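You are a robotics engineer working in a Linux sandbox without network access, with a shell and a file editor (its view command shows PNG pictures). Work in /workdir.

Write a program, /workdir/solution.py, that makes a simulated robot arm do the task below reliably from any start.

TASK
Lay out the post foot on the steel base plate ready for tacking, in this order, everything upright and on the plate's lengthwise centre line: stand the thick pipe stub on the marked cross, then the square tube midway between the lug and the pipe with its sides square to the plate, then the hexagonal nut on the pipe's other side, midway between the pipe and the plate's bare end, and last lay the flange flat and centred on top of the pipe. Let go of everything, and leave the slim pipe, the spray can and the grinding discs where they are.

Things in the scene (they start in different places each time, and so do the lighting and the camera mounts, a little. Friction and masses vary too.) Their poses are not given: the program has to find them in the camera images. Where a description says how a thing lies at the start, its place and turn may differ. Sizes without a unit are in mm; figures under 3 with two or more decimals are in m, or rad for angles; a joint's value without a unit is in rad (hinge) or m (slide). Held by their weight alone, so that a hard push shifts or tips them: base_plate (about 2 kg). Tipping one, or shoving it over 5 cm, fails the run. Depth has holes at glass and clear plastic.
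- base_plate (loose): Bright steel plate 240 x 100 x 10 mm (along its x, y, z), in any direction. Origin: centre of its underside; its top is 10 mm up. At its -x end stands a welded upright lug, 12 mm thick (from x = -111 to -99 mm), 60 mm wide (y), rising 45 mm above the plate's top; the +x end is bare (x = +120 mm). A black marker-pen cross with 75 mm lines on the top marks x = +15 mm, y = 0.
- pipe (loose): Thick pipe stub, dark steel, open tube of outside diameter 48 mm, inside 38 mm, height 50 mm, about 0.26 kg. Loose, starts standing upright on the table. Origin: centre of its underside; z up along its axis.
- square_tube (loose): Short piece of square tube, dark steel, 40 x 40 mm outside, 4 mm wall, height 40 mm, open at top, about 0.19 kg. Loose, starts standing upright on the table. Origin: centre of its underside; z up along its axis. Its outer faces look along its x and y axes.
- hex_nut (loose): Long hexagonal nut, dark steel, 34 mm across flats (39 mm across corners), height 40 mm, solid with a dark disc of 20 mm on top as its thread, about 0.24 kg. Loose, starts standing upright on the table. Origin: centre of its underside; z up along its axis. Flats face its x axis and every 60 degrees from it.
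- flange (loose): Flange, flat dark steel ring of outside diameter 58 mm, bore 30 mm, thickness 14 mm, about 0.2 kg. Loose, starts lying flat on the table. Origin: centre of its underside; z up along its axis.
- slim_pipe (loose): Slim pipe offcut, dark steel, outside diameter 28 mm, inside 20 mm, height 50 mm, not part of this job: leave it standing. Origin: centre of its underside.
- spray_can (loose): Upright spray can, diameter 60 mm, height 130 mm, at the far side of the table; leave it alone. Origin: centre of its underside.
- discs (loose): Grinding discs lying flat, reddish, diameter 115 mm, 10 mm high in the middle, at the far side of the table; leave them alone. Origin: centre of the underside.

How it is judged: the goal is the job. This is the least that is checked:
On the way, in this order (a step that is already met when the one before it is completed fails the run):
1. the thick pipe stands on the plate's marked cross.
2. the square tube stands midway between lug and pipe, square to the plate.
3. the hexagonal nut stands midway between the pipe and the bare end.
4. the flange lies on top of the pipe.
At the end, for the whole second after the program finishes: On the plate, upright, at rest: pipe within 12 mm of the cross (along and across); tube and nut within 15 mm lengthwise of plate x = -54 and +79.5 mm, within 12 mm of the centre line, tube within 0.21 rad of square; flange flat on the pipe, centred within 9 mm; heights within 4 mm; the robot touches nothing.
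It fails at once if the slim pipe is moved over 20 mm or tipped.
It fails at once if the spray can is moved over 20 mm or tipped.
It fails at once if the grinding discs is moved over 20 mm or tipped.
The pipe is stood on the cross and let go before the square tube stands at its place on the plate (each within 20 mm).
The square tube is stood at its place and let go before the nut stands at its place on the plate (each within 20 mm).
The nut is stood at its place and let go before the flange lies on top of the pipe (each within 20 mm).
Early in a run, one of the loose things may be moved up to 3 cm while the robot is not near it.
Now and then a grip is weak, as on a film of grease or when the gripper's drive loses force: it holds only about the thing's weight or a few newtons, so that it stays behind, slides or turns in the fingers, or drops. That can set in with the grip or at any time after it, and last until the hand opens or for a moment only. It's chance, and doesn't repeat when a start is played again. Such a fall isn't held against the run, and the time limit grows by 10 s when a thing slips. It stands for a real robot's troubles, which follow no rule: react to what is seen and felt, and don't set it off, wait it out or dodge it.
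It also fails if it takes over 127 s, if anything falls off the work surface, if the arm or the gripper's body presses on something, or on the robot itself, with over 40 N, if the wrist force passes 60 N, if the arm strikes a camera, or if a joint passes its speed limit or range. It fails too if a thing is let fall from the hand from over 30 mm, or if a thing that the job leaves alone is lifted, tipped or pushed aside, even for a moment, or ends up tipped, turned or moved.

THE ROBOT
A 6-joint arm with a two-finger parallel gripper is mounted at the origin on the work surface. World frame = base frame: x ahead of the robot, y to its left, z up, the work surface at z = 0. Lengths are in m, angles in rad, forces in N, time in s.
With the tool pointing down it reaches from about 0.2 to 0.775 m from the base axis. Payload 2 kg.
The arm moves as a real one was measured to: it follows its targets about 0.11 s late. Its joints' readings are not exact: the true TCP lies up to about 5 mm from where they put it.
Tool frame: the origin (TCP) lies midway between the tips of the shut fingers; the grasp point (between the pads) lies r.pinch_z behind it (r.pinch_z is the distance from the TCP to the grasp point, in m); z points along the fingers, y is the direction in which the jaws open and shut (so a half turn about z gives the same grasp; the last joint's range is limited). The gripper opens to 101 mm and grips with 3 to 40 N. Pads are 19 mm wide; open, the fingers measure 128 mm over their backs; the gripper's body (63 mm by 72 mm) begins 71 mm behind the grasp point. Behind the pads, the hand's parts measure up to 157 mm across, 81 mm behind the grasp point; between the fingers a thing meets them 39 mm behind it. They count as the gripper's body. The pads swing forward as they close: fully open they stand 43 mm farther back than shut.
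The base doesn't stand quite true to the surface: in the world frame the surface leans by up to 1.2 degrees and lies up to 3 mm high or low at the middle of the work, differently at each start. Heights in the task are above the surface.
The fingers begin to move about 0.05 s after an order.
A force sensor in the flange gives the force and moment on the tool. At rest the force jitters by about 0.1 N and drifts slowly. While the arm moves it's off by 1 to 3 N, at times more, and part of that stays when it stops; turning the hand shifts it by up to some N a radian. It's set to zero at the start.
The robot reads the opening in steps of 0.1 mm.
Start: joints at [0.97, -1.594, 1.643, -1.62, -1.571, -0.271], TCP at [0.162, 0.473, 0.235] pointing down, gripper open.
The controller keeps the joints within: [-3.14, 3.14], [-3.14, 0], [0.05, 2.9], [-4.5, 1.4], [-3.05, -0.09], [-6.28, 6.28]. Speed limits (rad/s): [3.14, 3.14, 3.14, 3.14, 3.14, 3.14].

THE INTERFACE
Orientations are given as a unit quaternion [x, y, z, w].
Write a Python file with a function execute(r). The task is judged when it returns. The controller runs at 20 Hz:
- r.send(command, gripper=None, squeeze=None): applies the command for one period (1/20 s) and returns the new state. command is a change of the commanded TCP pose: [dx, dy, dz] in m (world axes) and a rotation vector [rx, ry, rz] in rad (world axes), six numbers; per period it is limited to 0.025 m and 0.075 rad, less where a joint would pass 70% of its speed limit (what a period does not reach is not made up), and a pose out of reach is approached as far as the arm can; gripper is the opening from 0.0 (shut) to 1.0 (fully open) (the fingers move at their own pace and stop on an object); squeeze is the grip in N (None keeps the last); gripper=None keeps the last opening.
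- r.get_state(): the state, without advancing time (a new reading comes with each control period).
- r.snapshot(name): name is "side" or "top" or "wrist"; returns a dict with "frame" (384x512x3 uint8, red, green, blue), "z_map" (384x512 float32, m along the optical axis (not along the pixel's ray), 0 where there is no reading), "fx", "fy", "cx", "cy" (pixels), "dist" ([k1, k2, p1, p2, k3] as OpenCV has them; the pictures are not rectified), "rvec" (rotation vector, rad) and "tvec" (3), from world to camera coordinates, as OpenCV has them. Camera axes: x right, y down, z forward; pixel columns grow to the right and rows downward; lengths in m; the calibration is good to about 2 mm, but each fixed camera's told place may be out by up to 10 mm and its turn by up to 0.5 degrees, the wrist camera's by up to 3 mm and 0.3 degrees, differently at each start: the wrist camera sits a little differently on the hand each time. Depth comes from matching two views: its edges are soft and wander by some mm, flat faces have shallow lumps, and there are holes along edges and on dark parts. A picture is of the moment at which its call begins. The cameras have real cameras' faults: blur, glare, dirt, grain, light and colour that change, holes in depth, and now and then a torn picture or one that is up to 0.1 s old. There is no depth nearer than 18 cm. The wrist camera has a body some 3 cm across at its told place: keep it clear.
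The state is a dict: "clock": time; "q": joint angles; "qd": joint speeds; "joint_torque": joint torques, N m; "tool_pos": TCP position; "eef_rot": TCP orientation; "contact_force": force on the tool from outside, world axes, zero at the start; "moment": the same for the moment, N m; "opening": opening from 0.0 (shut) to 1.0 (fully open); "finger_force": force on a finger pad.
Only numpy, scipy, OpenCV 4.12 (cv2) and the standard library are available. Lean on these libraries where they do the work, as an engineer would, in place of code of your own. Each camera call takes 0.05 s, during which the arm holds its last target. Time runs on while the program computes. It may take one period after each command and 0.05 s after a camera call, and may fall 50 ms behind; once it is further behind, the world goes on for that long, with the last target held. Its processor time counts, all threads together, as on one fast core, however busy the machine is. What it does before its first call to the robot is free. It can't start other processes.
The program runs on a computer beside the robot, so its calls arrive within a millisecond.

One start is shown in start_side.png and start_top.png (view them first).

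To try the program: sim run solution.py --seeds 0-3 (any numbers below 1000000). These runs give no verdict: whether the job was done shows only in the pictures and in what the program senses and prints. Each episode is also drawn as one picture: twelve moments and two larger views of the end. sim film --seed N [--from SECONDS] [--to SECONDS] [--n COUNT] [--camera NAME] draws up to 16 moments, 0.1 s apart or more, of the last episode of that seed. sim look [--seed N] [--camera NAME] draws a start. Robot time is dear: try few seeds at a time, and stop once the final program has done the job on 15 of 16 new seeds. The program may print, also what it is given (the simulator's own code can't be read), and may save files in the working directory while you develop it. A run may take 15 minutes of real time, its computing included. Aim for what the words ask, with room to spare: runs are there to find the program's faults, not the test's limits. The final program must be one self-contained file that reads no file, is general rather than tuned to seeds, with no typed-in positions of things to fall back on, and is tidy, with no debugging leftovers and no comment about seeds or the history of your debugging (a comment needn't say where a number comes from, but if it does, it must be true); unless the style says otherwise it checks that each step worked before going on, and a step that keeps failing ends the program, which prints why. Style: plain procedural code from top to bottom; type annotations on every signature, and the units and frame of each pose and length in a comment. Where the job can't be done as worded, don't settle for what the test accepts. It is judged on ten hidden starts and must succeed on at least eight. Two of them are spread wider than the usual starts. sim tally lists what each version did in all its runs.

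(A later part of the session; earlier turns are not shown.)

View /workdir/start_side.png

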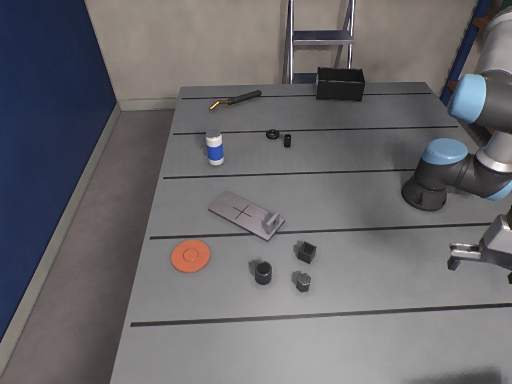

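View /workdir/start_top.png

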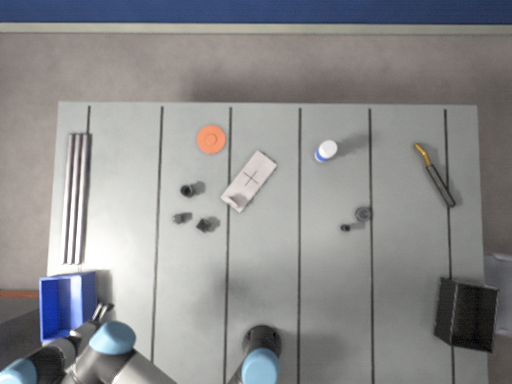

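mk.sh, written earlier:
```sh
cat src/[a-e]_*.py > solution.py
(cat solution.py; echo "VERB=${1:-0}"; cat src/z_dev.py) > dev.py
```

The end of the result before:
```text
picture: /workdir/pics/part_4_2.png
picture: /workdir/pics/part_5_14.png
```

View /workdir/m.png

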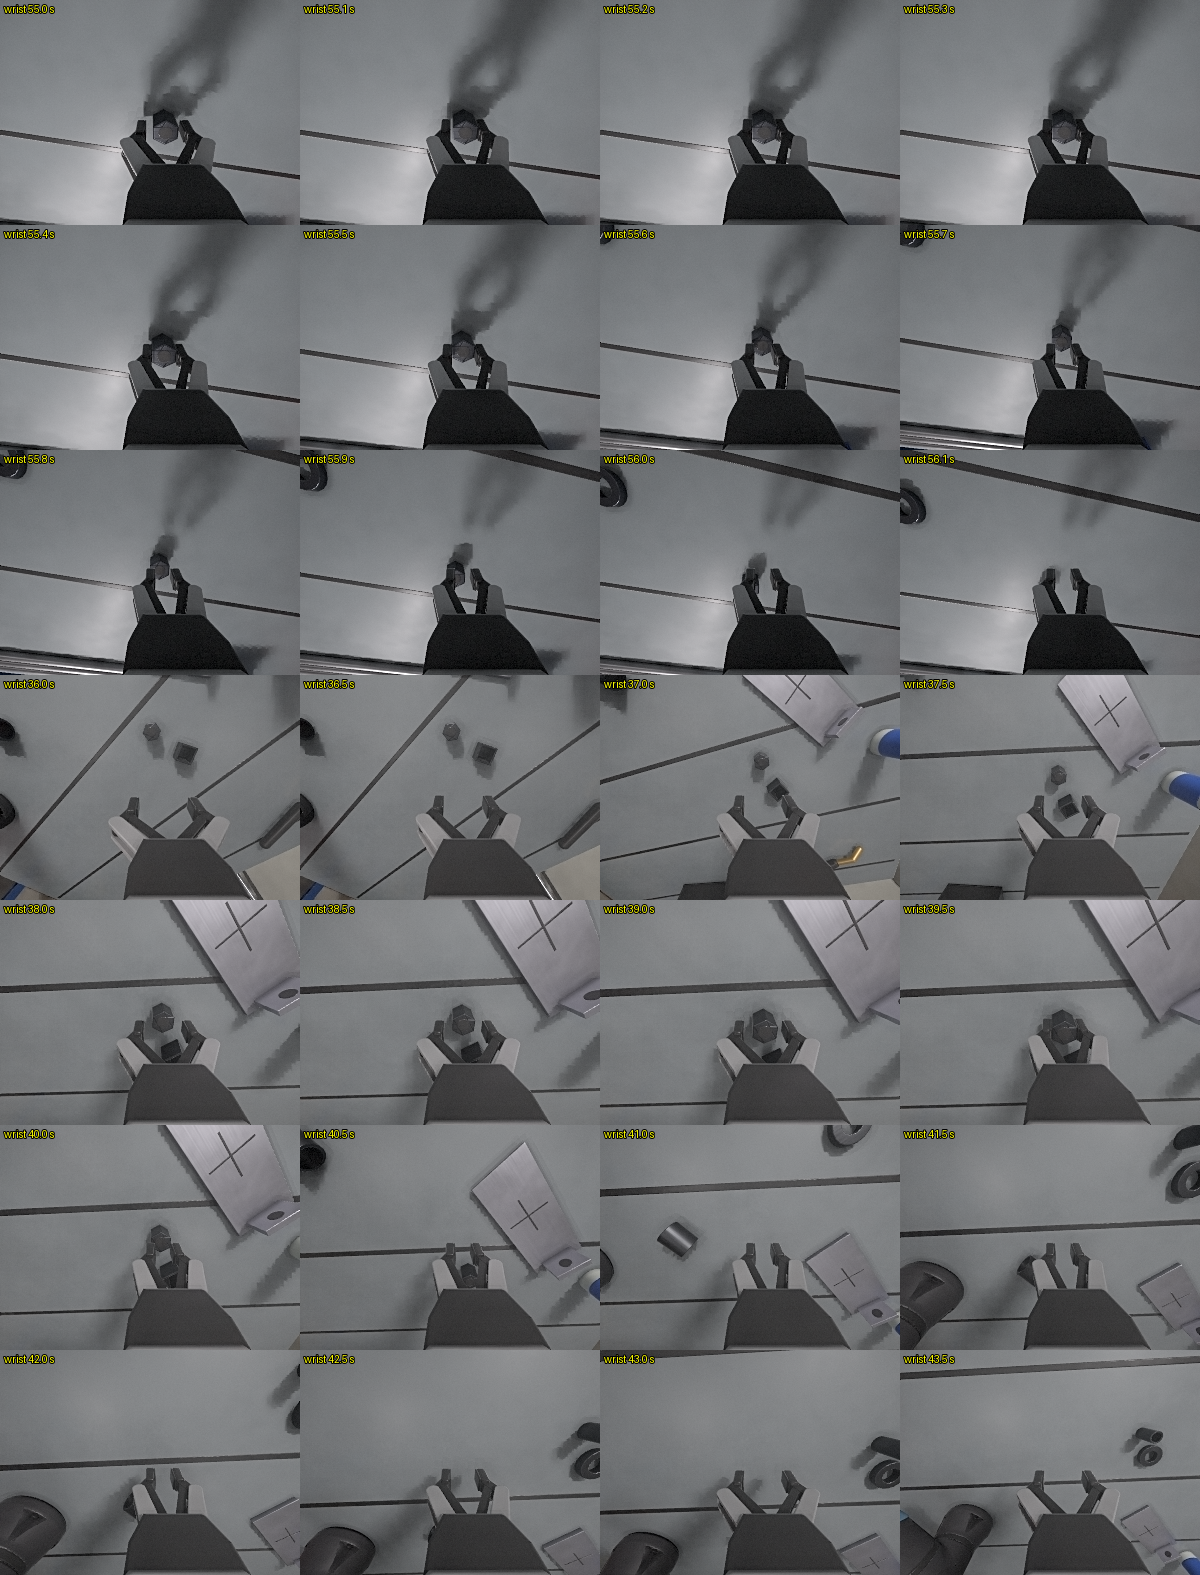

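```bash
cd /workdir; cat > p5.py <<'E'
from ed import *
rep('a_head','tips=0.018','tips=0.025')
rep('a_head','x=-0.054, base=0.010, tips=0.013','x=-0.054, base=0.010, tips=0.017')
rep('a_head','x=0.0795, base=0.010, tips=0.013','x=0.0795, base=0.010, tips=0.017')
rep('a_head','CARRY_HEIGHT = 0.075     # m, underside of a carried part; clears lug, pipes, tube and nut',
'''CARRY_HEIGHT = 0.030     # m, underside of a carried part; kept low, as parts tumble when they fall far
HEADROOM = 0.018         # m, over whatever a carried part or the hand passes
SIDE_ROOM = 0.010        # m, beside it''')
fn('b_motion','move','''
def plan_way(rig: dict, goal: np.ndarray, yaw: float, speed: float,
             bulge: tuple[float, float]) -> tuple[np.ndarray, np.ndarray]:
    """TCP points (m, world) and hand yaws (rad, world), one per period, for a smooth move.

    It ends at goal (m, world) and yaw (rad, world); speed is its top speed in m/s, bulge as for arc.
    """
    start, turn = rig["pos"], yaw - rig["yaw"]
    length = 20 * np.linalg.norm(np.diff(arc(start, goal, bulge, np.linspace(0, 1, 21)), axis=0), axis=1).max()
    seconds = max(1.5 * length / speed, np.sqrt(6 * length / ACCELERATION), 1.5 * abs(turn) / TURN_SPEED, 0.1)
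    t = np.linspace(0, 1, int(np.ceil(seconds / PERIOD)) + 1)[1:]
    shares = t * t * (3 - 2 * t)
    return arc(start, goal, bulge, shares), rig["yaw"] + shares * turn


def follow(rig: dict, points: np.ndarray, yaws: np.ndarray, holding: str = "") -> bool:
    """Run through TCP points (m, world) and hand yaws (rad, world), one per period.

    If `holding` names a part, stops and returns False as soon as that part has left the fingers.
    """
    for pos, yaw in zip(points, yaws):
        state = step(rig, pos, yaw)
        if holding and is_lost(state, holding):
            return False
    return True


def move(rig: dict, goal: np.ndarray, yaw: float, holding: str = "") -> bool:
    """Move the TCP to goal (m, world) and the hand to yaw (rad, world); holding as for follow."""
    return follow(rig, *plan_way(rig, goal, yaw, TRAVEL_SPEED, (0.0, 0.0)), holding)
''')
rep('b_motion','holding as for move','holding as for follow')
rep('a_head','FULL_OPENING =','''TRAVEL_SPEED = 0.42      # m/s
CARRY_SPEED = 0.30       # m/s
TURN_SPEED = 1.4         # rad/s
ACCELERATION = 1.5       # m/s^2
FULL_OPENING =''')
rep('a_head','from scipy.spatial','from scipy.ndimage import maximum_filter1d, uniform_filter1d\nfrom scipy.spatial')
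fn('d_plan','roomiest_yaw','''
def obstacles(rig: dict) -> tuple[np.ndarray, np.ndarray]:
    """Centres (m, world) and heights (m) of the map's cells that have something in them."""
    cells = np.argwhere(rig["map"] > 0.005)
    return (cells + 0.5) * MAP_CELL + MAP_CORNER, rig["map"][tuple(cells.T)]


def hand_boxes(name: str, opening: float) -> list[tuple[float, float, float, float]]:
    """Pads, links, body and camera as boxes, with the fingers at an opening (m) round a part.

    Each is its centre x, half x and half y (m, hand frame) and its height above the part's underside (m).
    """
    tips = JOB[name]["tips"]
    return [(0.0, 0.010, opening / 2 + 0.014, tips), (0.0, 0.018, opening / 2 + 0.030, tips + 0.028),
            (0.0, 0.036, 0.079, tips + 0.055), (0.06, 0.055, 0.035, tips + 0.140)]


def box_distance(points: np.ndarray, centre: float, half_x: float, half_y: float) -> np.ndarray:
    """Distance (m, negative inside) of points (m, hand frame) from the footprint of one of hand_boxes."""
    gaps = np.abs(points - [centre, 0]) - [half_x, half_y]
    return np.linalg.norm(np.maximum(gaps, 0), axis=1) + np.minimum(gaps.max(axis=1), 0)


def roomiest_yaw(rig: dict, name: str, xy: np.ndarray, base: float, yaws: list[float]) -> tuple[float, float]:
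    """The one of yaws (rad, world) at which the open hand best fits round a part, and its room (m).

    The part stands at xy (m, world), `base` m above the table. Shorter turns break ties.
    """
    points, heights = obstacles(rig)
    distance = np.linalg.norm(points - xy[:2], axis=1)
    near = (distance > part_radius(name) + 0.006) & (distance < 0.15)
    rooms = []
    for yaw in yaws:
        local = turned(points[near] - xy[:2], -yaw)  # m, hand frame
        rooms.append(min(box_distance(local[heights[near] > base + underside - 0.004], *box).min(initial=0.025)
                         for *box, underside in hand_boxes(name, SHAPES[name]["width"] + 2 * JAW_GAP)))
    best = int(np.argmax(np.array(rooms) - 0.002 * np.abs(np.array(yaws) - rig["yaw"])))
    return yaws[best], rooms[best]


def carry_heights(rig: dict, name: str, way: np.ndarray, yaws: np.ndarray) -> np.ndarray:
    """Lowest safe heights (m) of a held part's underside along TCP points (m, world) and yaws (rad, world)."""
    points, heights = obstacles(rig)
    tall = heights > CARRY_HEIGHT - HEADROOM
    points, heights = points[tall], heights[tall]
    needed = np.full(len(way), CARRY_HEIGHT)
    needed[-1] = max(CARRY_HEIGHT, JOB[name]["base"] + HEADROOM)
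    for i, (pos, yaw) in enumerate(zip(way, yaws)):
        local = turned(points - pos[:2], -yaw)  # m, hand frame
        passed = [(np.linalg.norm(local, axis=1) - part_radius(name), 0.0)]
        passed += [(box_distance(local, *box), underside) for *box, underside in hand_boxes(name, SHAPES[name]["width"])]
        for distance, underside in passed:
            needed[i] = max(needed[i], heights[distance < SIDE_ROOM].max(initial=0.0) + HEADROOM - underside)
    # Widening each rise by more than it is then smoothed keeps the result above what is needed.
    return uniform_filter1d(maximum_filter1d(needed, 13, mode="nearest"), 9, mode="nearest")
''')
rep('e_task','''int((part_radius(name) + 0.010) / MAP_CELL), 0.0, cv2.FILLED)
    return rise(rig, grip_z - found["base"] + CARRY_HEIGHT, name)''','''int((part_radius(name) + 0.012) / MAP_CELL), found["base"], cv2.FILLED)
    return True''')
rep('e_task','and lift it to carrying height; returns whether it came along.','and take it off the obstacle map; returns whether it is held.')
rep('e_task','did not come up with the hand','not gripped')
fn('e_task','place','''
def place(rig: dict, name: str) -> bool:
    """Carry the held part to its place and set it down; returns False, at once, if it is lost."""
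    base, xy, view = JOB[name]["base"], place_of(rig, name), rig["plate_view"]
    yaws = hand_yaws(xy, rig["plate"][2], np.pi / 2 if name == "tube" else np.pi / 6)
    yaw, _ = roomiest_yaw(rig, name, xy, base, yaws)
    seat = np.array([*xy, tcp_z(rig, view, name, xy, base)])  # m, world
    way, yaws = plan_way(rig, seat, yaw, CARRY_SPEED, clearest_bulge(rig, rig["pos"], seat))
    way[:, 2] = [tcp_z(rig, view, name, pos, height) for pos, height in zip(way, carry_heights(rig, name, way, yaws))]
    slack = SHAPES[name]["height"] - JOB[name]["tips"]  # m that it may have slid down the pads
    return (move(rig, way[0], yaws[0], name)
            and follow(rig, way, yaws, name)
            and move(rig, np.array([*xy, min(seat[2] + slack + 0.003, way[-1, 2])]), yaw, name)
            and feel_down(rig, seat[2] + 0.002, seat[2] - 0.006, name))
''')
fn('b_motion','rise','''
def rise(rig: dict, z: float) -> None:
    """Move the TCP straight up to z (m, world) if it is lower."""
    if rig["pos"][2] < z:
        move(rig, np.array([*rig["pos"][:2], z]), rig["yaw"])
''')
rep('z_dev',"    try: _ex(p)","    _wrap('carry_heights',lambda a,o:(o[::3]*1000).round().astype(int).tolist())\n    try: _ex(p)")
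E
python3 p5.py; sh mk.sh 0; sim run dev.py --seeds 15-16;  sim run drop.py --seeds 12-13
```

```text
seed 15: ran (72.76 s, 1.21 s of it while the program computed)
  peaks (forces smoothed over 0.04 s; joint_speed as a share of its limit): {'wrist_N': 10.52, 'joint_speed': 0.49}
  printed:
        10.45 confirm_part ('pipe', (array([0.4623, 0.218 , 0.    ]), -0.0005, 0.02))
        15.15 calibrate_camera [ 0.0001 -0.0045]
        19.54 confirm_part ('pipe', (array([0.4593, 0.215 , 0.    ]), -0.0008, 0.03))
        22.54 carry_heights [30, 30, 30, 30, 30, 30, 30, 30, 30, 30]
        25.74 feel_down (True, array([-0.0022]), ('pipe',))
        28.49 confirm_part ('pipe', (array([0.6087, 0.016 , 0.    ]), 0.0095, 0.02))
    pipe: -0.4 mm along, +2.2 mm across, +0.00 rad
        30.32 confirm_part ('tube', (array([0.3693, 0.226 , 0.1047]), -0.0007, 0.01))
        33.33 carry_heights [30, 30, 30, 30, 30, 30, 30, 30, 30, 30, 30, 30, 30, 30]
        37.52 feel_down (True, array([0.002]), ('tube',))
        40.9 confirm_part ('tube', (array([0.6737, 0.0382, 0.2967]), 0.0092, 0.01))
    tube: -0.3 mm along, -1.0 mm across, +0.00 rad
        41.9 confirm_part ('pipe', (array([0.6087, 0.016 , 0.    ]), 0.0095, 0.01))
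    pipe: -1.6 mm along, +1.5 mm across, +0.00 rad
        43.72 confirm_part ('nut', (array([ 0.387 , -0.1946,  0.2793]), 0.0002, 0.01))
        46.72 carry_heights [30, 30, 30, 30, 30, 30, 30, 30, 30, 30, 30, 30, 30, 30, 30, 30, 30, 30, 30]
        51.22 feel_down (True, array([-0.0017]), ('nut',))
        54.52 confirm_part ('nut', (array([ 0.545 , -0.0018,  0.8465]), 0.0101, 0.01))
    nut: +0.3 mm along, +1.7 mm across, +0.00 rad
        55.52 confirm_part ('pipe', (array([0.6087, 0.0162, 0.    ]), 0.0095, 0.01))
    pipe: -0.4 mm along, +2.1 mm across, +0.00 rad
        56.67 confirm_part ('tube', (array([0.6737, 0.0382, 0.288 ]), 0.0092, 0.0))
    tube: -0.3 mm along, -1.0 mm across, -0.01 rad
        58.23 confirm_part ('flange', (array([0.5463, 0.269 , 0.    ]), -0.0003, 0.0))
        61.52 feel_down (True, array([-0.005]), ())
        62.23 carry_heights [30, 30, 30, 30, 30, 30, 30, 30, 30, 45, 60, 74, 76, 77, 79, 79, 80, 80, 80, 80]
        66.78 feel_down (True, array([-0.0018]), ('flange',))
        69.03 confirm_part ('flange', (array([0.6087, 0.0142, 0.    ]), 0.06, 0.0))
    flange: +0.6 mm along, +1.9 mm across, +0.00 rad
        70.08 confirm_part ('tube', (array([0.6737, 0.0382, 0.288 ]), 0.0092, 0.02))
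    tube: -0.3 mm along, -1.0 mm across, -0.01 rad
        71.35 confirm_part ('nut', (array([ 0.545 , -0.0018,  0.8465]), 0.0101, 0.01))
    nut: +0.3 mm along, +1.0 mm across, +0.00 rad
    done at 71.3 s
    log 16
seed 16: ran (75.35 s, 1.3 s of it while the program computed)
  peaks (forces smoothed over 0.04 s; joint_speed as a share of its limit): {'wrist_N': 10.79, 'joint_speed': 0.61}
  printed:
        8.7 confirm_part ('pipe', (array([ 0.4099, -0.2514,  0.    ]), -0.0008, 0.03))
        14.5 calibrate_camera [ 0.0017 -0.0019]
        18.29 confirm_part ('pipe', (array([ 0.4099, -0.2534,  0.    ]), -0.0007, 0.02))
        21.24 carry_heights [30, 30, 30, 30, 30, 30, 30, 30, 30, 30, 30, 30, 30, 30]
        25.04 feel_down (True, array([-0.0023]), ('pipe',))
        27.29 confirm_part ('pipe', (array([ 0.5862, -0.0243,  0.    ]), 0.0092, 0.02))
    pipe: +0.8 mm along, -0.6 mm across, +0.00 rad
        29.62 confirm_part ('tube', (array([0.3454, 0.3079, 0.5061]), -0.0008, 0.02))
        32.58 carry_heights [30, 30, 30, 30, 30, 30, 30, 30, 30, 30, 30, 33, 48, 63, 74, 74, 74, 73, 72]
        37.73 feel_down (True, array([-0.003]), ('tube',))
        41.05 confirm_part ('tube', (array([0.5456, 0.0326, 0.6196]), 0.0089, 0.04))
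    tube: +1.6 mm along, -1.2 mm across, -0.01 rad
        42.1 confirm_part ('pipe', (array([ 0.5862, -0.0243,  0.    ]), 0.0091, 0.01))
    pipe: +1.6 mm along, -1.2 mm across, +0.00 rad
        44.27 confirm_part ('nut', (array([0.4853, 0.383 , 0.5498]), -0.0001, 0.01))
        47.23 carry_heights [30, 30, 30, 30, 30, 30, 30, 33, 47, 62, 74, 75, 77, 78, 79, 79, 79, 79, 79, 79]
        52.38 feel_down (True, array([-0.0012]), ('nut',))
        55.69 confirm_part ('nut', (array([ 0.6241, -0.0744,  0.6632]), 0.0099, 0.02))
    nut: +0.6 mm along, +0.8 mm across, +0.00 rad
        56.74 confirm_part ('pipe', (array([ 0.5862, -0.0243,  0.    ]), 0.0091, 0.02))
    pipe: +1.6 mm along, -1.2 mm across, +0.00 rad
        57.89 confirm_part ('tube', (array([0.5456, 0.0326, 0.6283]), 0.009, 0.02))
    tube: +1.6 mm along, -1.2 mm across, +0.00 rad
        59.69 confirm_part ('flange', (array([ 0.5187, -0.3191,  0.    ]), -0.0003, 0.01))
        63.34 feel_down (True, array([-0.0076]), ())
        64.04 carry_heights [30, 30, 30, 30, 30, 30, 30, 30, 30, 30, 30, 30, 30, 30, 30, 30, 30, 30, 41, 57, 73, 79, 79, 79, 79, 79]
        69.49 feel_down (True, array([-0.0016]), ('flange',))
        71.64 confirm_part ('flange', (array([ 0.5872, -0.0233,  0.    ]), 0.0595, 0.0))
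    flange: -0.2 mm along, +1.4 mm across, +0.00 rad
        72.71 confirm_part ('tube', (array([0.5456, 0.0326, 0.6458]), 0.0091, 0.02))
    tube: +1.6 mm along, -1.2 mm across, +0.02 rad
        73.97 confirm_part ('nut', (array([ 0.6241, -0.0744,  0.6545]), 0.0099, 0.01))
    nut: +0.0 mm along, +0.0 mm across, +0.00 rad
    done at 74.0 s
    log 17
seed 15 drawn, picture: /workdir/pics/film_24_15.png
seed 16 drawn, picture: /workdir/pics/film_24_16.png
2 run
seed 12: stopped at 47.08 s: the force at the wrist passed 60 N (47.08 s, 0.43 s of it while the program computed)
  peaks (forces smoothed over 0.04 s; joint_speed as a share of its limit): {'wrist_N': 62.58, 'joint_speed': 0.48}
  printed:
        11.15 confirm_part ('pipe', (array([0.4424, 0.3839, 0.    ]), -0.0007, 0.02))
        15.7 calibrate_camera [-0.0013 -0.0022]
        20.64 confirm_part ('pipe', (array([0.4394, 0.3829, 0.    ]), -0.0009, 0.03))
        23.64 carry_heights [30, 30, 30, 30, 30, 30, 30, 30, 30, 30, 30, 30, 30, 30, 30, 30, 30, 30]
    FORCED DROP ('pipe', array([0.508 , 0.0153]), 0.19726303384844782) 25.2417
    pipe: lost on the way, or not felt to land
        28.79 confirm_part ('pipe', (array([0.4468, 0.196 , 0.    ]), -0.0007, 0.02))
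        31.79 carry_heights [30, 30, 30, 30, 30, 30, 30, 30, 30, 30, 30, 30]
        35.34 feel_down (True, array([-0.0028]), ('pipe',))
        37.64 confirm_part ('pipe', (array([0.508 , 0.0153, 0.    ]), 0.0091, 0.03))
    pipe: -0.0 mm along, -0.0 mm across, +0.00 rad
        39.83 confirm_part ('tube', (array([0.5584, 0.4019, 1.1519]), -0.0009, 0.02))
        42.78 carry_heights [30, 30, 30, 30, 30, 30, 30, 30, 30, 30, 30, 30, 30, 30, 30, 30, 30, 30, 30, 30]
    FORCED DROP ('tube', array([0.5372, 0.0778]), 0.007221218847788225) 45.8833
    log 18
seed 13: ran (71.62 s, 0.82 s of it while the program computed)
  peaks (forces smoothed over 0.04 s; joint_speed as a share of its limit): {'wrist_N': 8.68, 'joint_speed': 0.54}
  printed:
        8.7 confirm_part ('pipe', (array([ 0.3107, -0.2961,  0.    ]), -0.0007, 0.02))
        14.7 calibrate_camera [-0.0011  0.0004]
        20.15 confirm_part ('pipe', (array([ 0.3097, -0.2951,  0.    ]), -0.0007, 0.02))
        23.45 carry_heights [30, 30, 30, 30, 30, 30, 30, 30, 30, 30, 30, 30, 30, 30, 30, 30, 30, 30, 30, 30, 30, 30, 30, 30, 31, 31, 31, 31]
    FORCED DROP ('pipe', array([0.5037, 0.0239]), 0.2065619821209535) 26.1
    pipe: lost on the way, or not felt to land
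        28.65 confirm_part ('pipe', (array([ 0.3628, -0.086 ,  0.    ]), -0.0007, 0.02))
        32.0 carry_heights [30, 30, 30, 30, 30, 30, 30, 30, 30, 30, 30, 30, 30, 30, 30, 30, 30]
        36.3 feel_down (True, array([-0.0026]), ('pipe',))
        39.05 confirm_part ('pipe', (array([0.5037, 0.0229, 0.    ]), 0.0093, 0.02))
    pipe: +2.9 mm along, -1.3 mm across, +0.00 rad
        41.09 confirm_part ('tube', (array([0.2843, 0.34  , 0.7854]), -0.0005, 0.03))
        45.84 carry_heights [30, 30, 30, 30, 30, 30, 30, 30, 30, 30, 30, 30, 30, 30, 30, 30, 30, 30, 30, 31, 45, 59, 73, 73, 73, 70, 61]
    FORCED DROP ('tube', array([0.4987, 0.0947]), 0.008284330758774827) 50.0417
    tube: lost on the way, or not felt to land
        54.66 confirm_part ('tube', (array([0.5027, 0.0237, 0.8639]), 0.0187, 0.01))
    tube: not gripped
        60.12 confirm_part ('tube', (array([0.5017, 0.0237, 0.1047]), 0.0186, 0.03))
    tube: not gripped
        65.2 confirm_part ('tube', (array([0.5027, 0.0237, 0.3665]), 0.0183, 0.04))
    tube: not gripped
        70.27 confirm_part ('tube', (array([0.5017, 0.0237, 0.0611]), 0.0183, 0.03))
    stopped: the tube is not in its place after 4 attempts
    log 19
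seed 12 drawn, picture: /workdir/pics/film_26_12.png
seed 13 drawn, picture: /workdir/pics/film_26_13.png
2 run
```

```bash
cd /workdir; python3 lg.py 18 45.8 47.2; python3 show.py 19 50 61; sim film --seed 13 --from 49.8 --to 50.9 --n 12 --camera wrist
```

View /workdir/m.png

```text

45.83 [514.3  84.9  41.8] [-0.5  0.2 -2.9] w=39.7 ff=20.2
45.88 [519.6  83.2  41.8] [-0.9  1.1 -1.9] w=39.7 ff=20.2
45.93 [524.4  81.7  41.9] [-0.5 -0.1 -2.4] w=39.7 ff=20.2
45.98 [528.6  80.4  42. ] [-0.8 -0.3 -0.9] w=42.8 ff=0.0
46.03 [531.9  79.4  42. ] [-5.2  2.5  0.1] w=43.0 ff=0.7
46.08 [534.5  78.6  42.1] [-0.8 -1.  -0.1] w=43.0 ff=0.0
46.13 [536.1  78.1  42.2] [-3.2 -0.8 22.2] w=38.5 ff=12.0
46.18 [537.8  77.7  43.4] [-4.1 -2.5 33.1] w=34.0 ff=14.8
46.23 [539.   77.4  44.1] [ 0.8 -2.6 21.8] w=31.0 ff=10.6
46.28 [539.1  77.4  44.1] [-0.2 -1.6 23.1] w=30.9 ff=11.2
46.33 [539.1  77.4  44.1] [-0.2 -1.6 22.8] w=30.9 ff=11.1
46.38 [539.1  77.4  44.1] [-0.4 -1.5 22.7] w=30.9 ff=11.1
46.43 [539.1  77.3  44.1] [-0.4 -1.4 22.6] w=30.9 ff=11.0
46.48 [539.1  77.4  44.1] [-0.3 -1.5 22.6] w=30.9 ff=11.0
46.53 [539.1  77.4  44.1] [-0.3 -1.7 23.3] w=30.9 ff=11.3
46.58 [539.   77.4  44.1] [-0.9 -1.7 28. ] w=30.9 ff=13.6
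46.63 [538.9  77.5  43.9] [-1.1 -2.  35.5] w=30.9 ff=17.4
46.68 [538.8  77.5  43.8] [-0.4 -2.4 40.4] w=30.9 ff=19.9
46.73 [538.8  77.5  43.8] [ 0.1 -2.7 41. ] w=30.9 ff=20.3
46.78 [538.8  77.5  43.8] [ 0.1 -2.4 41.1] w=30.9 ff=20.3
46.83 [538.7  77.6  43.8] [ 0.4 -2.4 40.6] w=30.9 ff=20.3
46.88 [538.7  77.5  43.8] [ 0.3 -2.4 41. ] w=30.9 ff=20.3
46.93 [538.7  77.5  43.8] [ 0.3 -2.1 41.1] w=30.9 ff=20.3
46.98 [538.7  77.5  43.7] [-0.5 -2.3 42.6] w=30.9 ff=21.1
47.03 [538.8  77.5  43.6] [-6.  -2.4 56. ] w=30.9 ff=28.0
picture: /workdir/pics/part_6_13.png
```

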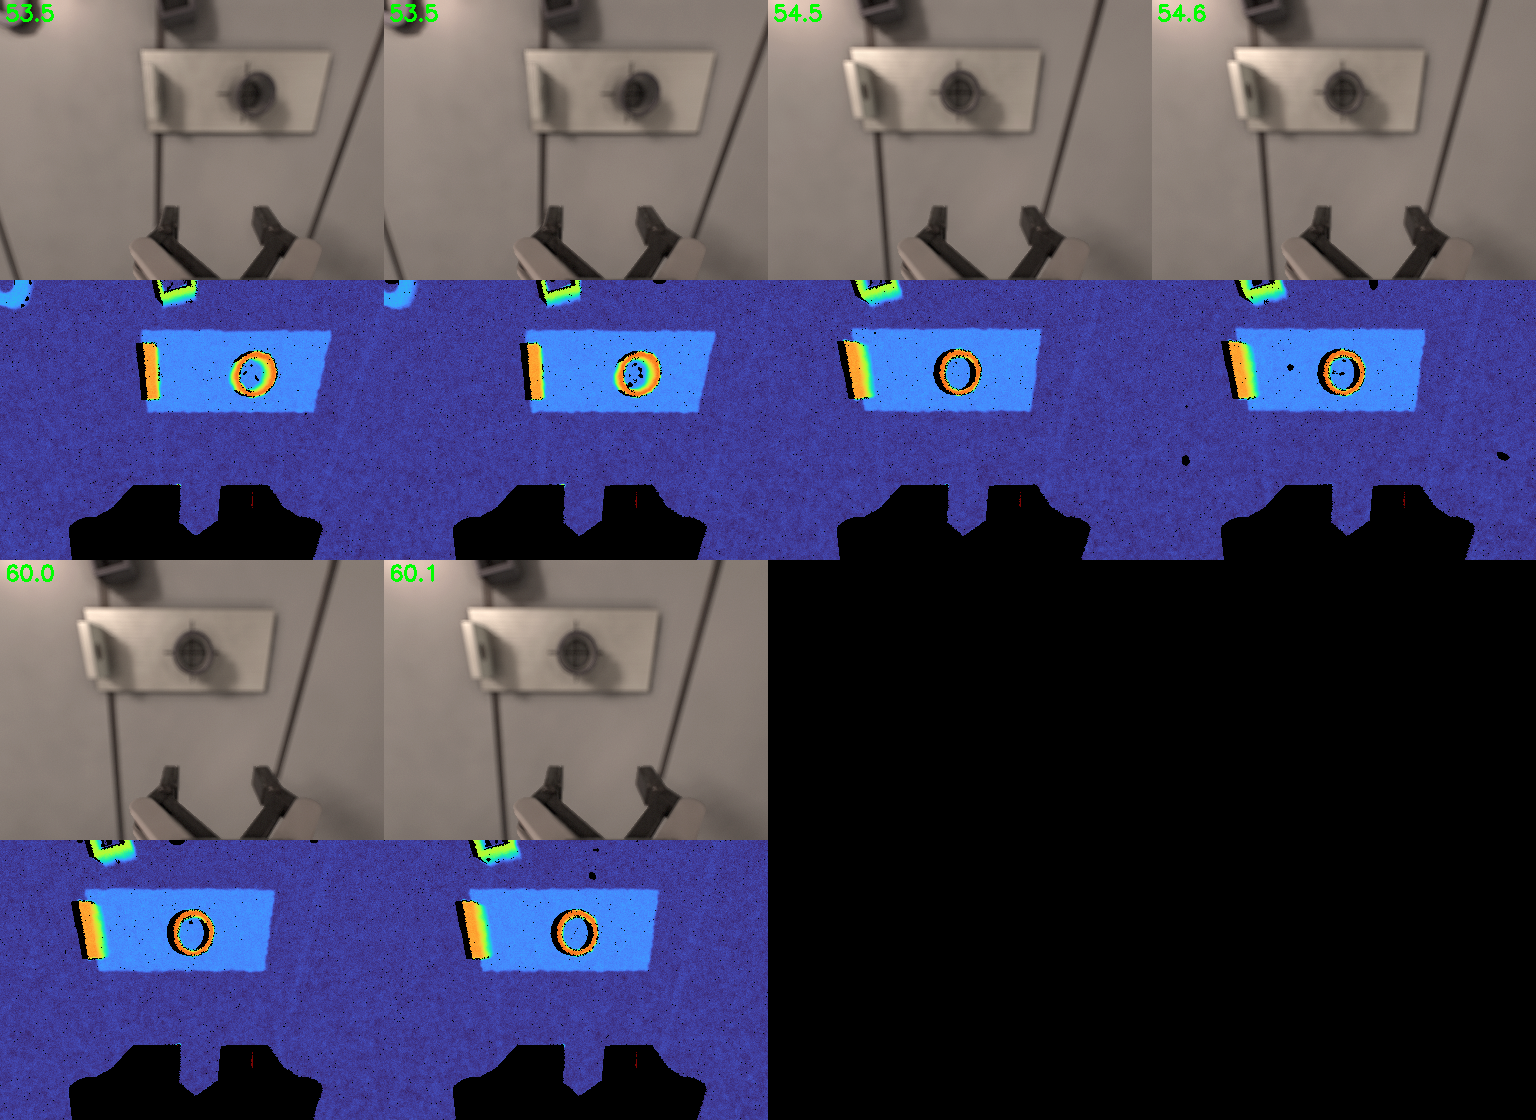

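```bash
cd /workdir; cat > p6.py <<'E'
from ed import *
rep('a_head','''HEADROOM = 0.018         # m, over whatever a carried part or the hand passes
SIDE_ROOM = 0.010        # m, beside it''','''ROOM = 0.010             # m, kept between the loaded hand and whatever it passes
BUMP_FORCE = 15.0        # N, upward push that stops a carry''')
rep('c_vision','over = 0.015 if','over = 0.011 if')
fn('b_motion','is_lost','''
def is_lost(state: dict, name: str) -> bool:
    """Whether the fingers have shut past the width of the part they held."""
    return state["opening"] * FULL_OPENING < SHAPES[name]["width"] - 0.005
''')
fn('b_motion','follow','''
def follow(rig: dict, points: np.ndarray, yaws: np.ndarray, holding: str = "") -> bool:
    """Run through TCP points (m, world) and hand yaws (rad, world), one per period.

    If `holding` names a part, stops and returns False as soon as that part has left the
    fingers or come down on something.
    """
    for pos, yaw in zip(points, yaws):
        state = step(rig, pos, yaw)
        if holding and (is_lost(state, holding) or state["contact_force"][2] - rig["free_force"] > BUMP_FORCE):
            step(rig, np.array(state["tool_pos"]), yaw)
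            return False
    return True
''')
rep('e_task','''    wait(rig, 0.1)
''','''    rig["free_force"] = wait(rig, 0.15)[2]
''')
rep('e_task','''        plate=None,''','''        free_force=0.0,  # N, world z: the force reading with the hand open and free
        plate=None,''')
rep('e_task','''    return (move(rig, way[0], yaws[0], name)
            and follow''','''    rise(rig, way[0, 2])
    return (follow''')
rep('e_task','''    slack = SHAPES[name]["height"] - JOB[name]["tips"]  # m that it may have slid down the pads
''','')
rep('e_task','seat[2] + slack + 0.003','seat[2] + grip_depth(name) + 0.004')
rep('e_task','''move(rig, np.array([*xy, min(seat[2] + grip_depth(name) + 0.004, way[-1, 2])]), yaw, name)''','''move(rig, seat + [0, 0, grip_depth(name) + 0.005], yaw, name)''')
rep('e_task','grip_z + shape["height"] - JOB[name]["tips"] + 0.003','grip_z + grip_depth(name) + 0.003')
rep('b_motion','def tip_rise','''def part_radius(name: str) -> float:
    """Distance (m) from a part's axis to its farthest corner."""
    shape = SHAPES[name]
    return shape["width"] / 2 / (np.cos(np.pi / shape["sides"]) if shape["sides"] else 1.0)


def grip_depth(name: str) -> float:
    """How far (m) the fingers reach down a part, which is also how far it can slide before it falls."""
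    return SHAPES[name]["height"] - JOB[name]["tips"]


def tip_rise''')
fn('d_plan','part_radius','')
fn('d_plan','carry_heights','''
def carry_heights(rig: dict, name: str, way: np.ndarray, yaws: np.ndarray) -> np.ndarray:
    """Lowest safe heights (m) of a held part's underside along TCP points (m, world) and yaws (rad, world)."""
    points, heights = obstacles(rig)
    # However far the part slides it clears what it passes, and if it falls the fingers clear it.
    headroom = grip_depth(name) + 0.006  # m
    boxes = hand_boxes(name, SHAPES[name]["width"])
    needed = np.full(len(way), CARRY_HEIGHT)
    needed[-1] = max(CARRY_HEIGHT, JOB[name]["base"] + headroom)
    for i, (pos, yaw) in enumerate(zip(way, yaws)):
        near = np.all(np.abs(points - pos[:2]) < 0.14, axis=1)
        local = turned(points[near] - pos[:2], -yaw)  # m, hand frame
        passes = [(np.linalg.norm(local, axis=1) - part_radius(name), headroom)]
        passes += [(box_distance(local, *box), ROOM - underside) for *box, underside in boxes]
        needed[i] = max(needed[i], *(heights[near][gap < ROOM].max(initial=0.0) + extra for gap, extra in passes))
    # Widening each rise by more than it is then smoothed keeps the result above what is needed.
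    return uniform_filter1d(maximum_filter1d(needed, 13, mode="nearest"), 9, mode="nearest")
''')
fn('e_task','spot_part','''
def spot(rig: dict, view: dict, name: str, xy: np.ndarray, reach: float) -> tuple[np.ndarray, float, float]:
    """Pose, score and nominal base (m) of the best match for a thing within reach (m) of xy (m, world)."""
    fits = [(*locate(view, name, 0.0, xy, reach), 0.0)]
    if name in JOB and is_by_plate(rig, xy, reach):
        raised = [(*locate(view, name, base, xy, reach), base)
                  for base in sorted({LEANING, SHAPES["plate"]["height"], JOB[name]["base"]})]
        fits += [fit for fit in raised if is_by_plate(rig, fit[0], part_radius(name))]
    return max(fits, key=lambda fit: fit[1])
''')
rep('e_task','spot_part(rig, view, name, xy)','spot(rig, view, name, xy, 0.09)')
rep('e_task','''            if looks_like_another(view, name, base, pose, score):
                return None
            base, tilt = measure_top(view, name, base, pose)
''','''            base, tilt = measure_top(view, name, base, pose)
            if looks_like_another(view, name, base, pose, score):
                return None
''')
fn('e_task','find','''
def find(rig: dict, name: str, last_seen: np.ndarray | None = None) -> dict:
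    """Find a thing: a part first at and around where it was last seen (m, world), then anywhere.

    The result is that of confirm_part or confirm_plate.
    """
    views = rig["survey"]
    if last_seen is not None:
        if found := confirm_part(rig, name, last_seen[:2]):
            return found
        views = [look_at(rig, last_seen[:2] + turned([SURVEY_LEAD, 0], rig["yaw"]), [rig["yaw"]], SURVEY_Z)]
    for radius in (None, 0.54, 0.70):  # m; the first round uses the views at hand
        if radius:
            views = survey(rig, radius)
        guesses = [spot(rig, view, name, view["eye"][:2] - turned([SURVEY_LEAD, 0], view["yaw"]), 0.22)
                   for view in views]
        tried = []
        for pose, score, _ in sorted(guesses, key=lambda guess: -guess[1]):
            xy = pose[:2]
            untried = all(np.linalg.norm(xy - earlier) > 0.03 for earlier in tried)
            if score > FAIR_SCORE and untried and 0.2 < np.hypot(*xy) < 0.8:
                tried.append(xy)
                if found := (confirm_plate(rig, xy) if name == "plate" else confirm_part(rig, name, xy)):
                    return found
    raise RuntimeError(f"the {name} cannot be found upright anywhere")
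''')
fn('e_task','survey','''
def survey(rig: dict, radius: float) -> list[dict]:
    """Views from a sweep of the camera across the table at a radius (m) from the base."""
    angles = np.linspace(-0.76, 0.76, 5) * (-1 if rig["pos"][1] > 0 else 1)  # rad, world
    return [look_at(rig, turned([radius, 0], angle), [angle], SURVEY_Z) for angle in angles]
''')
rep('e_task','        survey(rig, 0.63)','        rig["survey"] = survey(rig, 0.63)')
rep('a_head','LOOK_Z =','SURVEY_LEAD = 0.075      # m, hand frame x: the camera is this far ahead of the middle of a survey view\nLOOK_Z =')
rep('c_vision','''    update_map(rig, view, nearby & below_fingers)
    return view''','''    update_map(rig, view, nearby & below_fingers)
    return {**view, "yaw": rig["yaw"]}''')
rep('c_vision','take a wrist view and add it to the obstacle map."""','take a wrist view and add it to the obstacle map.\n\n    The view is that of make_view, with the hand\'s "yaw" (rad, world).\n    """')
rep('y_drop',"tube=(.003,.012)","tube=(.005,.03)")
E
python3 p6.py; sh mk.sh 0; cat > t5.py <<'E'
import pickle
from solution import *
np.set_printoptions(precision=3,suppress=True)
for i in range(0,20):
  sh,log=pickle.load(open(f'd/r{i}.pkl','rb'))
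  top=make_view(sh[0],np.zeros(3))
  tr={}
  for p in sh[1:]:
    t=p['state']['clock']
    if t>62: break
    v=make_view(p,np.zeros(3))
    for n in SHAPES:
      ps,s=search(v,n,0,v['eye']*.9,0.3)
      if s>(0.45 if n not in('nut',) else .6): tr.setdefault(n,[]).append((t,ps[:2]))
  o=[]
  for n,L in tr.items():
    for (t0,a),(t1,b) in zip(L,L[1:]):
      if 0.012<np.linalg.norm(a-b)<0.05: o.append((n,round(t0,1),round(t1,1),round(np.linalg.norm(a-b)*1000)))
  print(i,o)
E
python3 t5.py;  sim run drop.py --seeds 12-13
```

```text
0 [('pipe', 2.9, 9.4, 22), ('plate', 38.4, 51.3, 17)]
1 [('pipe', 2.9, 10.8, 18)]
2 []
3 [('pipe', 2.9, 4.2, 21), ('plate', 19.1, 28.1, 13)]
4 [('tube', 1.6, 2.9, 25), ('plate', 18.4, 32.4, 13), ('plate', 40.4, 49.2, 13)]
5 [('flange', 1.6, 2.9, 24), ('plate', 1.6, 2.9, 28), ('plate', 16.4, 18.2, 14), ('plate', 18.2, 28.6, 13), ('plate', 28.6, 30.3, 13)]
6 []
7 [('pipe', 2.9, 10.9, 18)]
8 []
9 []
10 [('plate', 5.6, 15.3, 13)]
11 [('plate', 28.5, 30.1, 17), ('plate', 30.1, 31.3, 14)]
12 [('flange', 1.6, 2.9, 27), ('plate', 8.3, 17.4, 13)]
13 [('tube', 1.6, 3.0, 20), ('plate', 28.5, 30.0, 16), ('plate', 30.0, 31.2, 16)]
14 [('flange', 3.0, 4.3, 18), ('plate', 5.8, 7.2, 18), ('plate', 7.2, 18.1, 15), ('plate', 41.8, 43.2, 16)]
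15 [('flange', 1.6, 3.0, 27), ('plate', 8.7, 17.8, 15)]
16 []
17 []
18 [('tube', 1.6, 3.0, 20)]
19 [('flange', 1.6, 3.0, 27), ('plate', 8.7, 17.8, 15)]
seed 12: ran (81.19 s, 1.59 s of it while the program computed)
  peaks (forces smoothed over 0.04 s; joint_speed as a share of its limit): {'wrist_N': 8.16, 'joint_speed': 0.48}
  printed:
        11.15 confirm_part ('pipe', (array([0.4419, 0.3841, 0.    ]), -0.0006, 0.02))
        15.7 calibrate_camera [-0.0009 -0.0018]
        20.84 confirm_part ('pipe', (array([0.4399, 0.3841, 0.    ]), -0.0007, 0.02))
        24.89 carry_heights [31, 31, 31, 31, 31, 31, 31, 31, 31, 31, 34, 38, 42, 43, 43, 43, 43, 43, 43]
    FORCED DROP ('pipe', array([0.5085, 0.0155]), 0.23039210964430556) 26.3417
    pipe: lost on the way, or not felt to land
        29.74 confirm_part ('pipe', (array([0.4105, 0.2129, 0.    ]), -0.0008, 0.03))
        32.84 carry_heights [31, 31, 31, 31, 31, 33, 37, 41, 43, 43, 43, 43, 43]
        36.79 feel_down (True, array([-0.002]), ('pipe',))
        39.54 confirm_part ('pipe', (array([0.5085, 0.0155, 0.    ]), 0.0092, 0.02))
    pipe: +1.3 mm along, -0.6 mm across, +0.00 rad
        41.77 confirm_part ('tube', (array([0.5589, 0.4021, 1.117 ]), -0.0009, 0.02))
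        44.77 carry_heights [30, 30, 30, 30, 30, 30, 30, 30, 30, 30, 31, 34, 38, 41, 41, 41, 41, 41, 41, 41]
    tube: lost on the way, or not felt to land
        47.57 confirm_part ('tube', (array([0.5611, 0.4062, 1.117 ]), -0.001, 0.04))
        50.57 carry_heights [30, 30, 30, 30, 30, 30, 30, 30, 30, 30, 30, 30, 30, 30, 31, 35, 38, 41, 41, 41, 41, 41, 41, 41, 41]
    FORCED DROP ('tube', array([0.5383, 0.0793]), 0.013510777858596706) 54.3167
    tube: lost on the way, or not felt to land
        58.83 confirm_part ('tube', (array([0.5098, 0.0799, 1.117 ]), 0.0091, 0.03))
    tube: +11.5 mm along, -26.6 mm across, -0.02 rad
        62.93 carry_heights [41, 41, 41]
        65.38 feel_down (True, array([-0.0026]), ('tube',))
        68.7 confirm_part ('tube', (array([0.5387, 0.0781, 1.1345]), 0.0092, 0.02))
    tube: -1.3 mm along, +1.0 mm across, -0.01 rad
        69.8 confirm_part ('pipe', (array([0.5077, 0.0145, 0.    ]), 0.0092, 0.02))
    pipe: +1.3 mm along, -0.4 mm across, +0.00 rad
        71.53 confirm_part ('nut', (array([0.6169, 0.2221, 0.3578]), -0.0, 0.03))
        74.58 carry_heights [30, 30, 30, 30, 30, 30, 35, 47, 60, 74, 82, 90, 90, 90, 90, 90, 89]
    FORCED DROP ('nut', array([ 0.4813, -0.0429]), 0.17514518717304592) 76.3833
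    nut: lost on the way, or not felt to land
        79.84 confirm_part ('nut', (array([ 0.634 ,  0.08  , -0.0262]), -0.006, 0.01))
    stopped: there is no room for the fingers round the nut
    log 20
seed 13: stopped at 127.01 s: out of time (127.01 s, 1.76 s of it while the program computed)
  peaks (forces smoothed over 0.04 s; joint_speed as a share of its limit): {'wrist_N': 9.33, 'joint_speed': 0.49}
  printed:
    Traceback (most recent call last):
      File "/workdir/drop.py", line 795, in execute
        try: _ex(p)
             ~~~^^^
      File "/workdir/drop.py", line 741, in execute
        lay_part(rig, name, pipe if name == "pipe" else None)
        ~~~~~~~~^^^^^^^^^^^^^^^^^^^^^^^^^^^^^^^^^^^^^^^^^^^^^
      File "/workdir/drop.py", line 714, in lay_part
        found = find(rig, name, rig["pos"])
      File "/workdir/drop.py", line 586, in find
        views = survey(rig, radius)
      File "/workdir/drop.py", line 525, in survey
        return [look_at(rig, turned([radius, 0], angle), [angle], SURVEY_Z) for angle in angles]
                ~~~~~~~^^^^^^^^^^^^^^^^^^^^^^^^^^^^^^^^^^^^^^^^^^^^^^^^^^^^
      File "/workdir/drop.py", line 518, in look_at
        move(rig, np.array([*tcp, z]), yaw)
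        ~~~~^^^^^^^^^^^^^^^^^^^^^^^^^^^^^^^
      File "/workdir/drop.py", line 171, in move
        return follow(rig, *plan_way(rig, goal, yaw, TRAVEL_SPEED, (0.0, 0.0)), holding)
      File "/workdir/drop.py", line 162, in follow
        state = step(rig, pos, yaw)
      File "/workdir/drop.py", line 763, in step
        return _step(rig,pos,yaw)
      File "/workdir/drop.py", line 125, in step
        state = rig["robot"].send([*(pos - rig["pos"]), 0.0, 0.0, yaw - rig["yaw"]])
      File "/workdir/drop.py", line 772, in send
        st=s.r.send(*a,**k); s.log.append(st); return st
    Over: ended
    
    During handling of the above exception, another exception occurred:
    
    Traceback (most recent call last):
      File "/workdir/drop.py", line 799, in execute
        print('log',i); pickle.dump((p.shots,p.log),open(f'd/r{i}.pkl','wb'))
                        ~~~~~~~~~~~^^^^^^^^^^^^^^^^^^^^^^^^^^^^^^^^^^^^^^^^^^
    OSError: [Errno 27] File too large
        8.71 confirm_part ('pipe', (array([ 0.3112, -0.2963,  0.    ]), -0.0007, 0.02))
        14.71 calibrate_camera [-0.0007  0.    ]
        20.28 confirm_part ('pipe', (array([ 0.3102, -0.2963,  0.    ]), -0.0008, 0.02))
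        23.33 carry_heights [31, 31, 31, 31, 31, 31, 31, 31, 31, 31, 31, 31, 31, 31, 31, 31, 33, 37, 41, 43, 43, 43, 43, 43, 43, 43]
    FORCED DROP ('pipe', array([0.5042, 0.0242]), 0.189770175657898) 25.8833
    pipe: lost on the way, or not felt to land
        29.23 confirm_part ('pipe', (array([ 0.3657, -0.1107,  0.    ]), -0.0007, 0.02))
        32.33 carry_heights [31, 31, 31, 31, 31, 33, 37, 41, 43, 43, 43, 43, 43, 43]
        36.48 feel_down (True, array([-0.0022]), ('pipe',))
        38.73 confirm_part ('pipe', (array([0.5032, 0.0242, 0.    ]), 0.0093, 0.02))
    pipe: +1.0 mm along, -0.1 mm across, +0.00 rad
        41.02 confirm_part ('tube', (array([0.2837, 0.3394, 0.7505]), -0.0008, 0.03))
        44.17 carry_heights [30, 30, 30, 30, 30, 30, 30, 30, 30, 30, 30, 30, 30, 30, 30, 30, 30, 31, 34, 48, 65, 80, 85, 85, 85, 85, 84]
    FORCED DROP ('tube', array([0.4972, 0.0939]), 0.024335995580925026) 48.1167
    tube: lost on the way, or not felt to land
        52.58 confirm_part ('tube', (array([0.5035, 0.0582, 1.4486]), 0.0098, 0.01))
    tube: +35.0 mm along, +2.1 mm across, -0.20 rad
        56.43 carry_heights [41, 41, 41]
        58.83 feel_down (True, array([-0.002]), ('tube',))
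        62.14 confirm_part ('tube', (array([0.4976, 0.093 , 0.0698]), 0.0097, 0.0))
    tube: -0.1 mm along, -1.0 mm across, -0.01 rad
        63.14 confirm_part ('pipe', (array([0.5061, 0.0112, 0.    ]), 0.0092, 0.02))
    pipe: +14.2 mm along, +1.6 mm across, +0.00 rad
        66.53 carry_heights [43, 43]
        68.88 feel_down (True, array([-0.0024]), ('pipe',))
        71.62 confirm_part ('pipe', (array([0.5022, 0.0252, 0.    ]), 0.0093, 0.02))
    pipe: -0.1 mm along, -0.9 mm across, +0.00 rad
        73.42 confirm_part ('nut', (array([ 0.6782, -0.1913,  0.4887]), 0.0001, 0.02))
        76.42 carry_heights [30, 30, 30, 30, 30, 30, 30, 32, 36, 39, 40, 40, 40, 40, 40, 41, 41, 41, 41, 41, 41, 41, 41, 41, 41, 41]
    FORCED DROP ('nut', array([ 0.5081, -0.0391]), 0.16437098785217275) 77.475
    nut: lost on the way, or not felt to land
        80.88 confirm_part ('nut', (array([ 0.6066, -0.1676,  0.3229]), 0.0, 0.01))
        83.88 carry_heights [30, 30, 30, 30, 30, 30, 30, 30, 30, 30, 30, 30, 30, 34, 37, 41, 41, 41, 41, 41, 41]
        88.92 feel_down (True, array([-0.0015]), ('nut',))
        92.23 confirm_part ('nut', (array([ 0.5091, -0.0391,  0.0349]), 0.0101, 0.01))
    nut: +2.1 mm along, +0.1 mm across, +0.00 rad
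        93.23 confirm_part ('pipe', (array([0.5032, 0.0262, 0.    ]), 0.0094, 0.01))
    pipe: -0.1 mm along, -1.0 mm across, +0.00 rad
        97.22 confirm_part ('tube', (array([0.4982, 0.0929, 0.0349]), 0.0098, 0.01))
    tube: +0.0 mm along, +0.0 mm across, -0.05 rad
        99.7 confirm_part ('flange', (array([0.5827, 0.3204, 0.    ]), -0.0003, 0.01))
        103.1 feel_down (True, array([-0.0057]), ())
        103.85 carry_heights [68, 68, 68, 68, 68, 69, 71, 73, 75, 77, 78, 78, 78, 78, 78]
    FORCED DROP ('flange', array([0.5032, 0.0242]), 0.09239207026028025) 105.75
    flange: lost on the way, or not felt to land
        109.95 confirm_part ('flange', None)
        113.8 confirm_part ('flange', None)
        122.31 confirm_part ('flange', None)
        124.61 confirm_part ('flange', None)
    log 21
seed 12 drawn, picture: /workdir/pics/film_28_12.png
seed 13 drawn, picture: /workdir/pics/film_28_13.png
2 run
```

```bash
cd /workdir; rm d/r21.pkl; sim film --seed 13 --from 103.8 --to 114.8 --n 12 --camera wrist; sim film --seed 12 --from 75.5 --to 79.9 --n 8 --camera wrist; python3 -c "
import cv2,numpy as np
cv2.imwrite('m.png',np.vstack([cv2.imread('pics/part_7_13.png'),cv2.imread('pics/part_8_12.png')]))"
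```

View /workdir/m.png

```text
picture: /workdir/pics/part_7_13.png
picture: /workdir/pics/part_8_12.png
```

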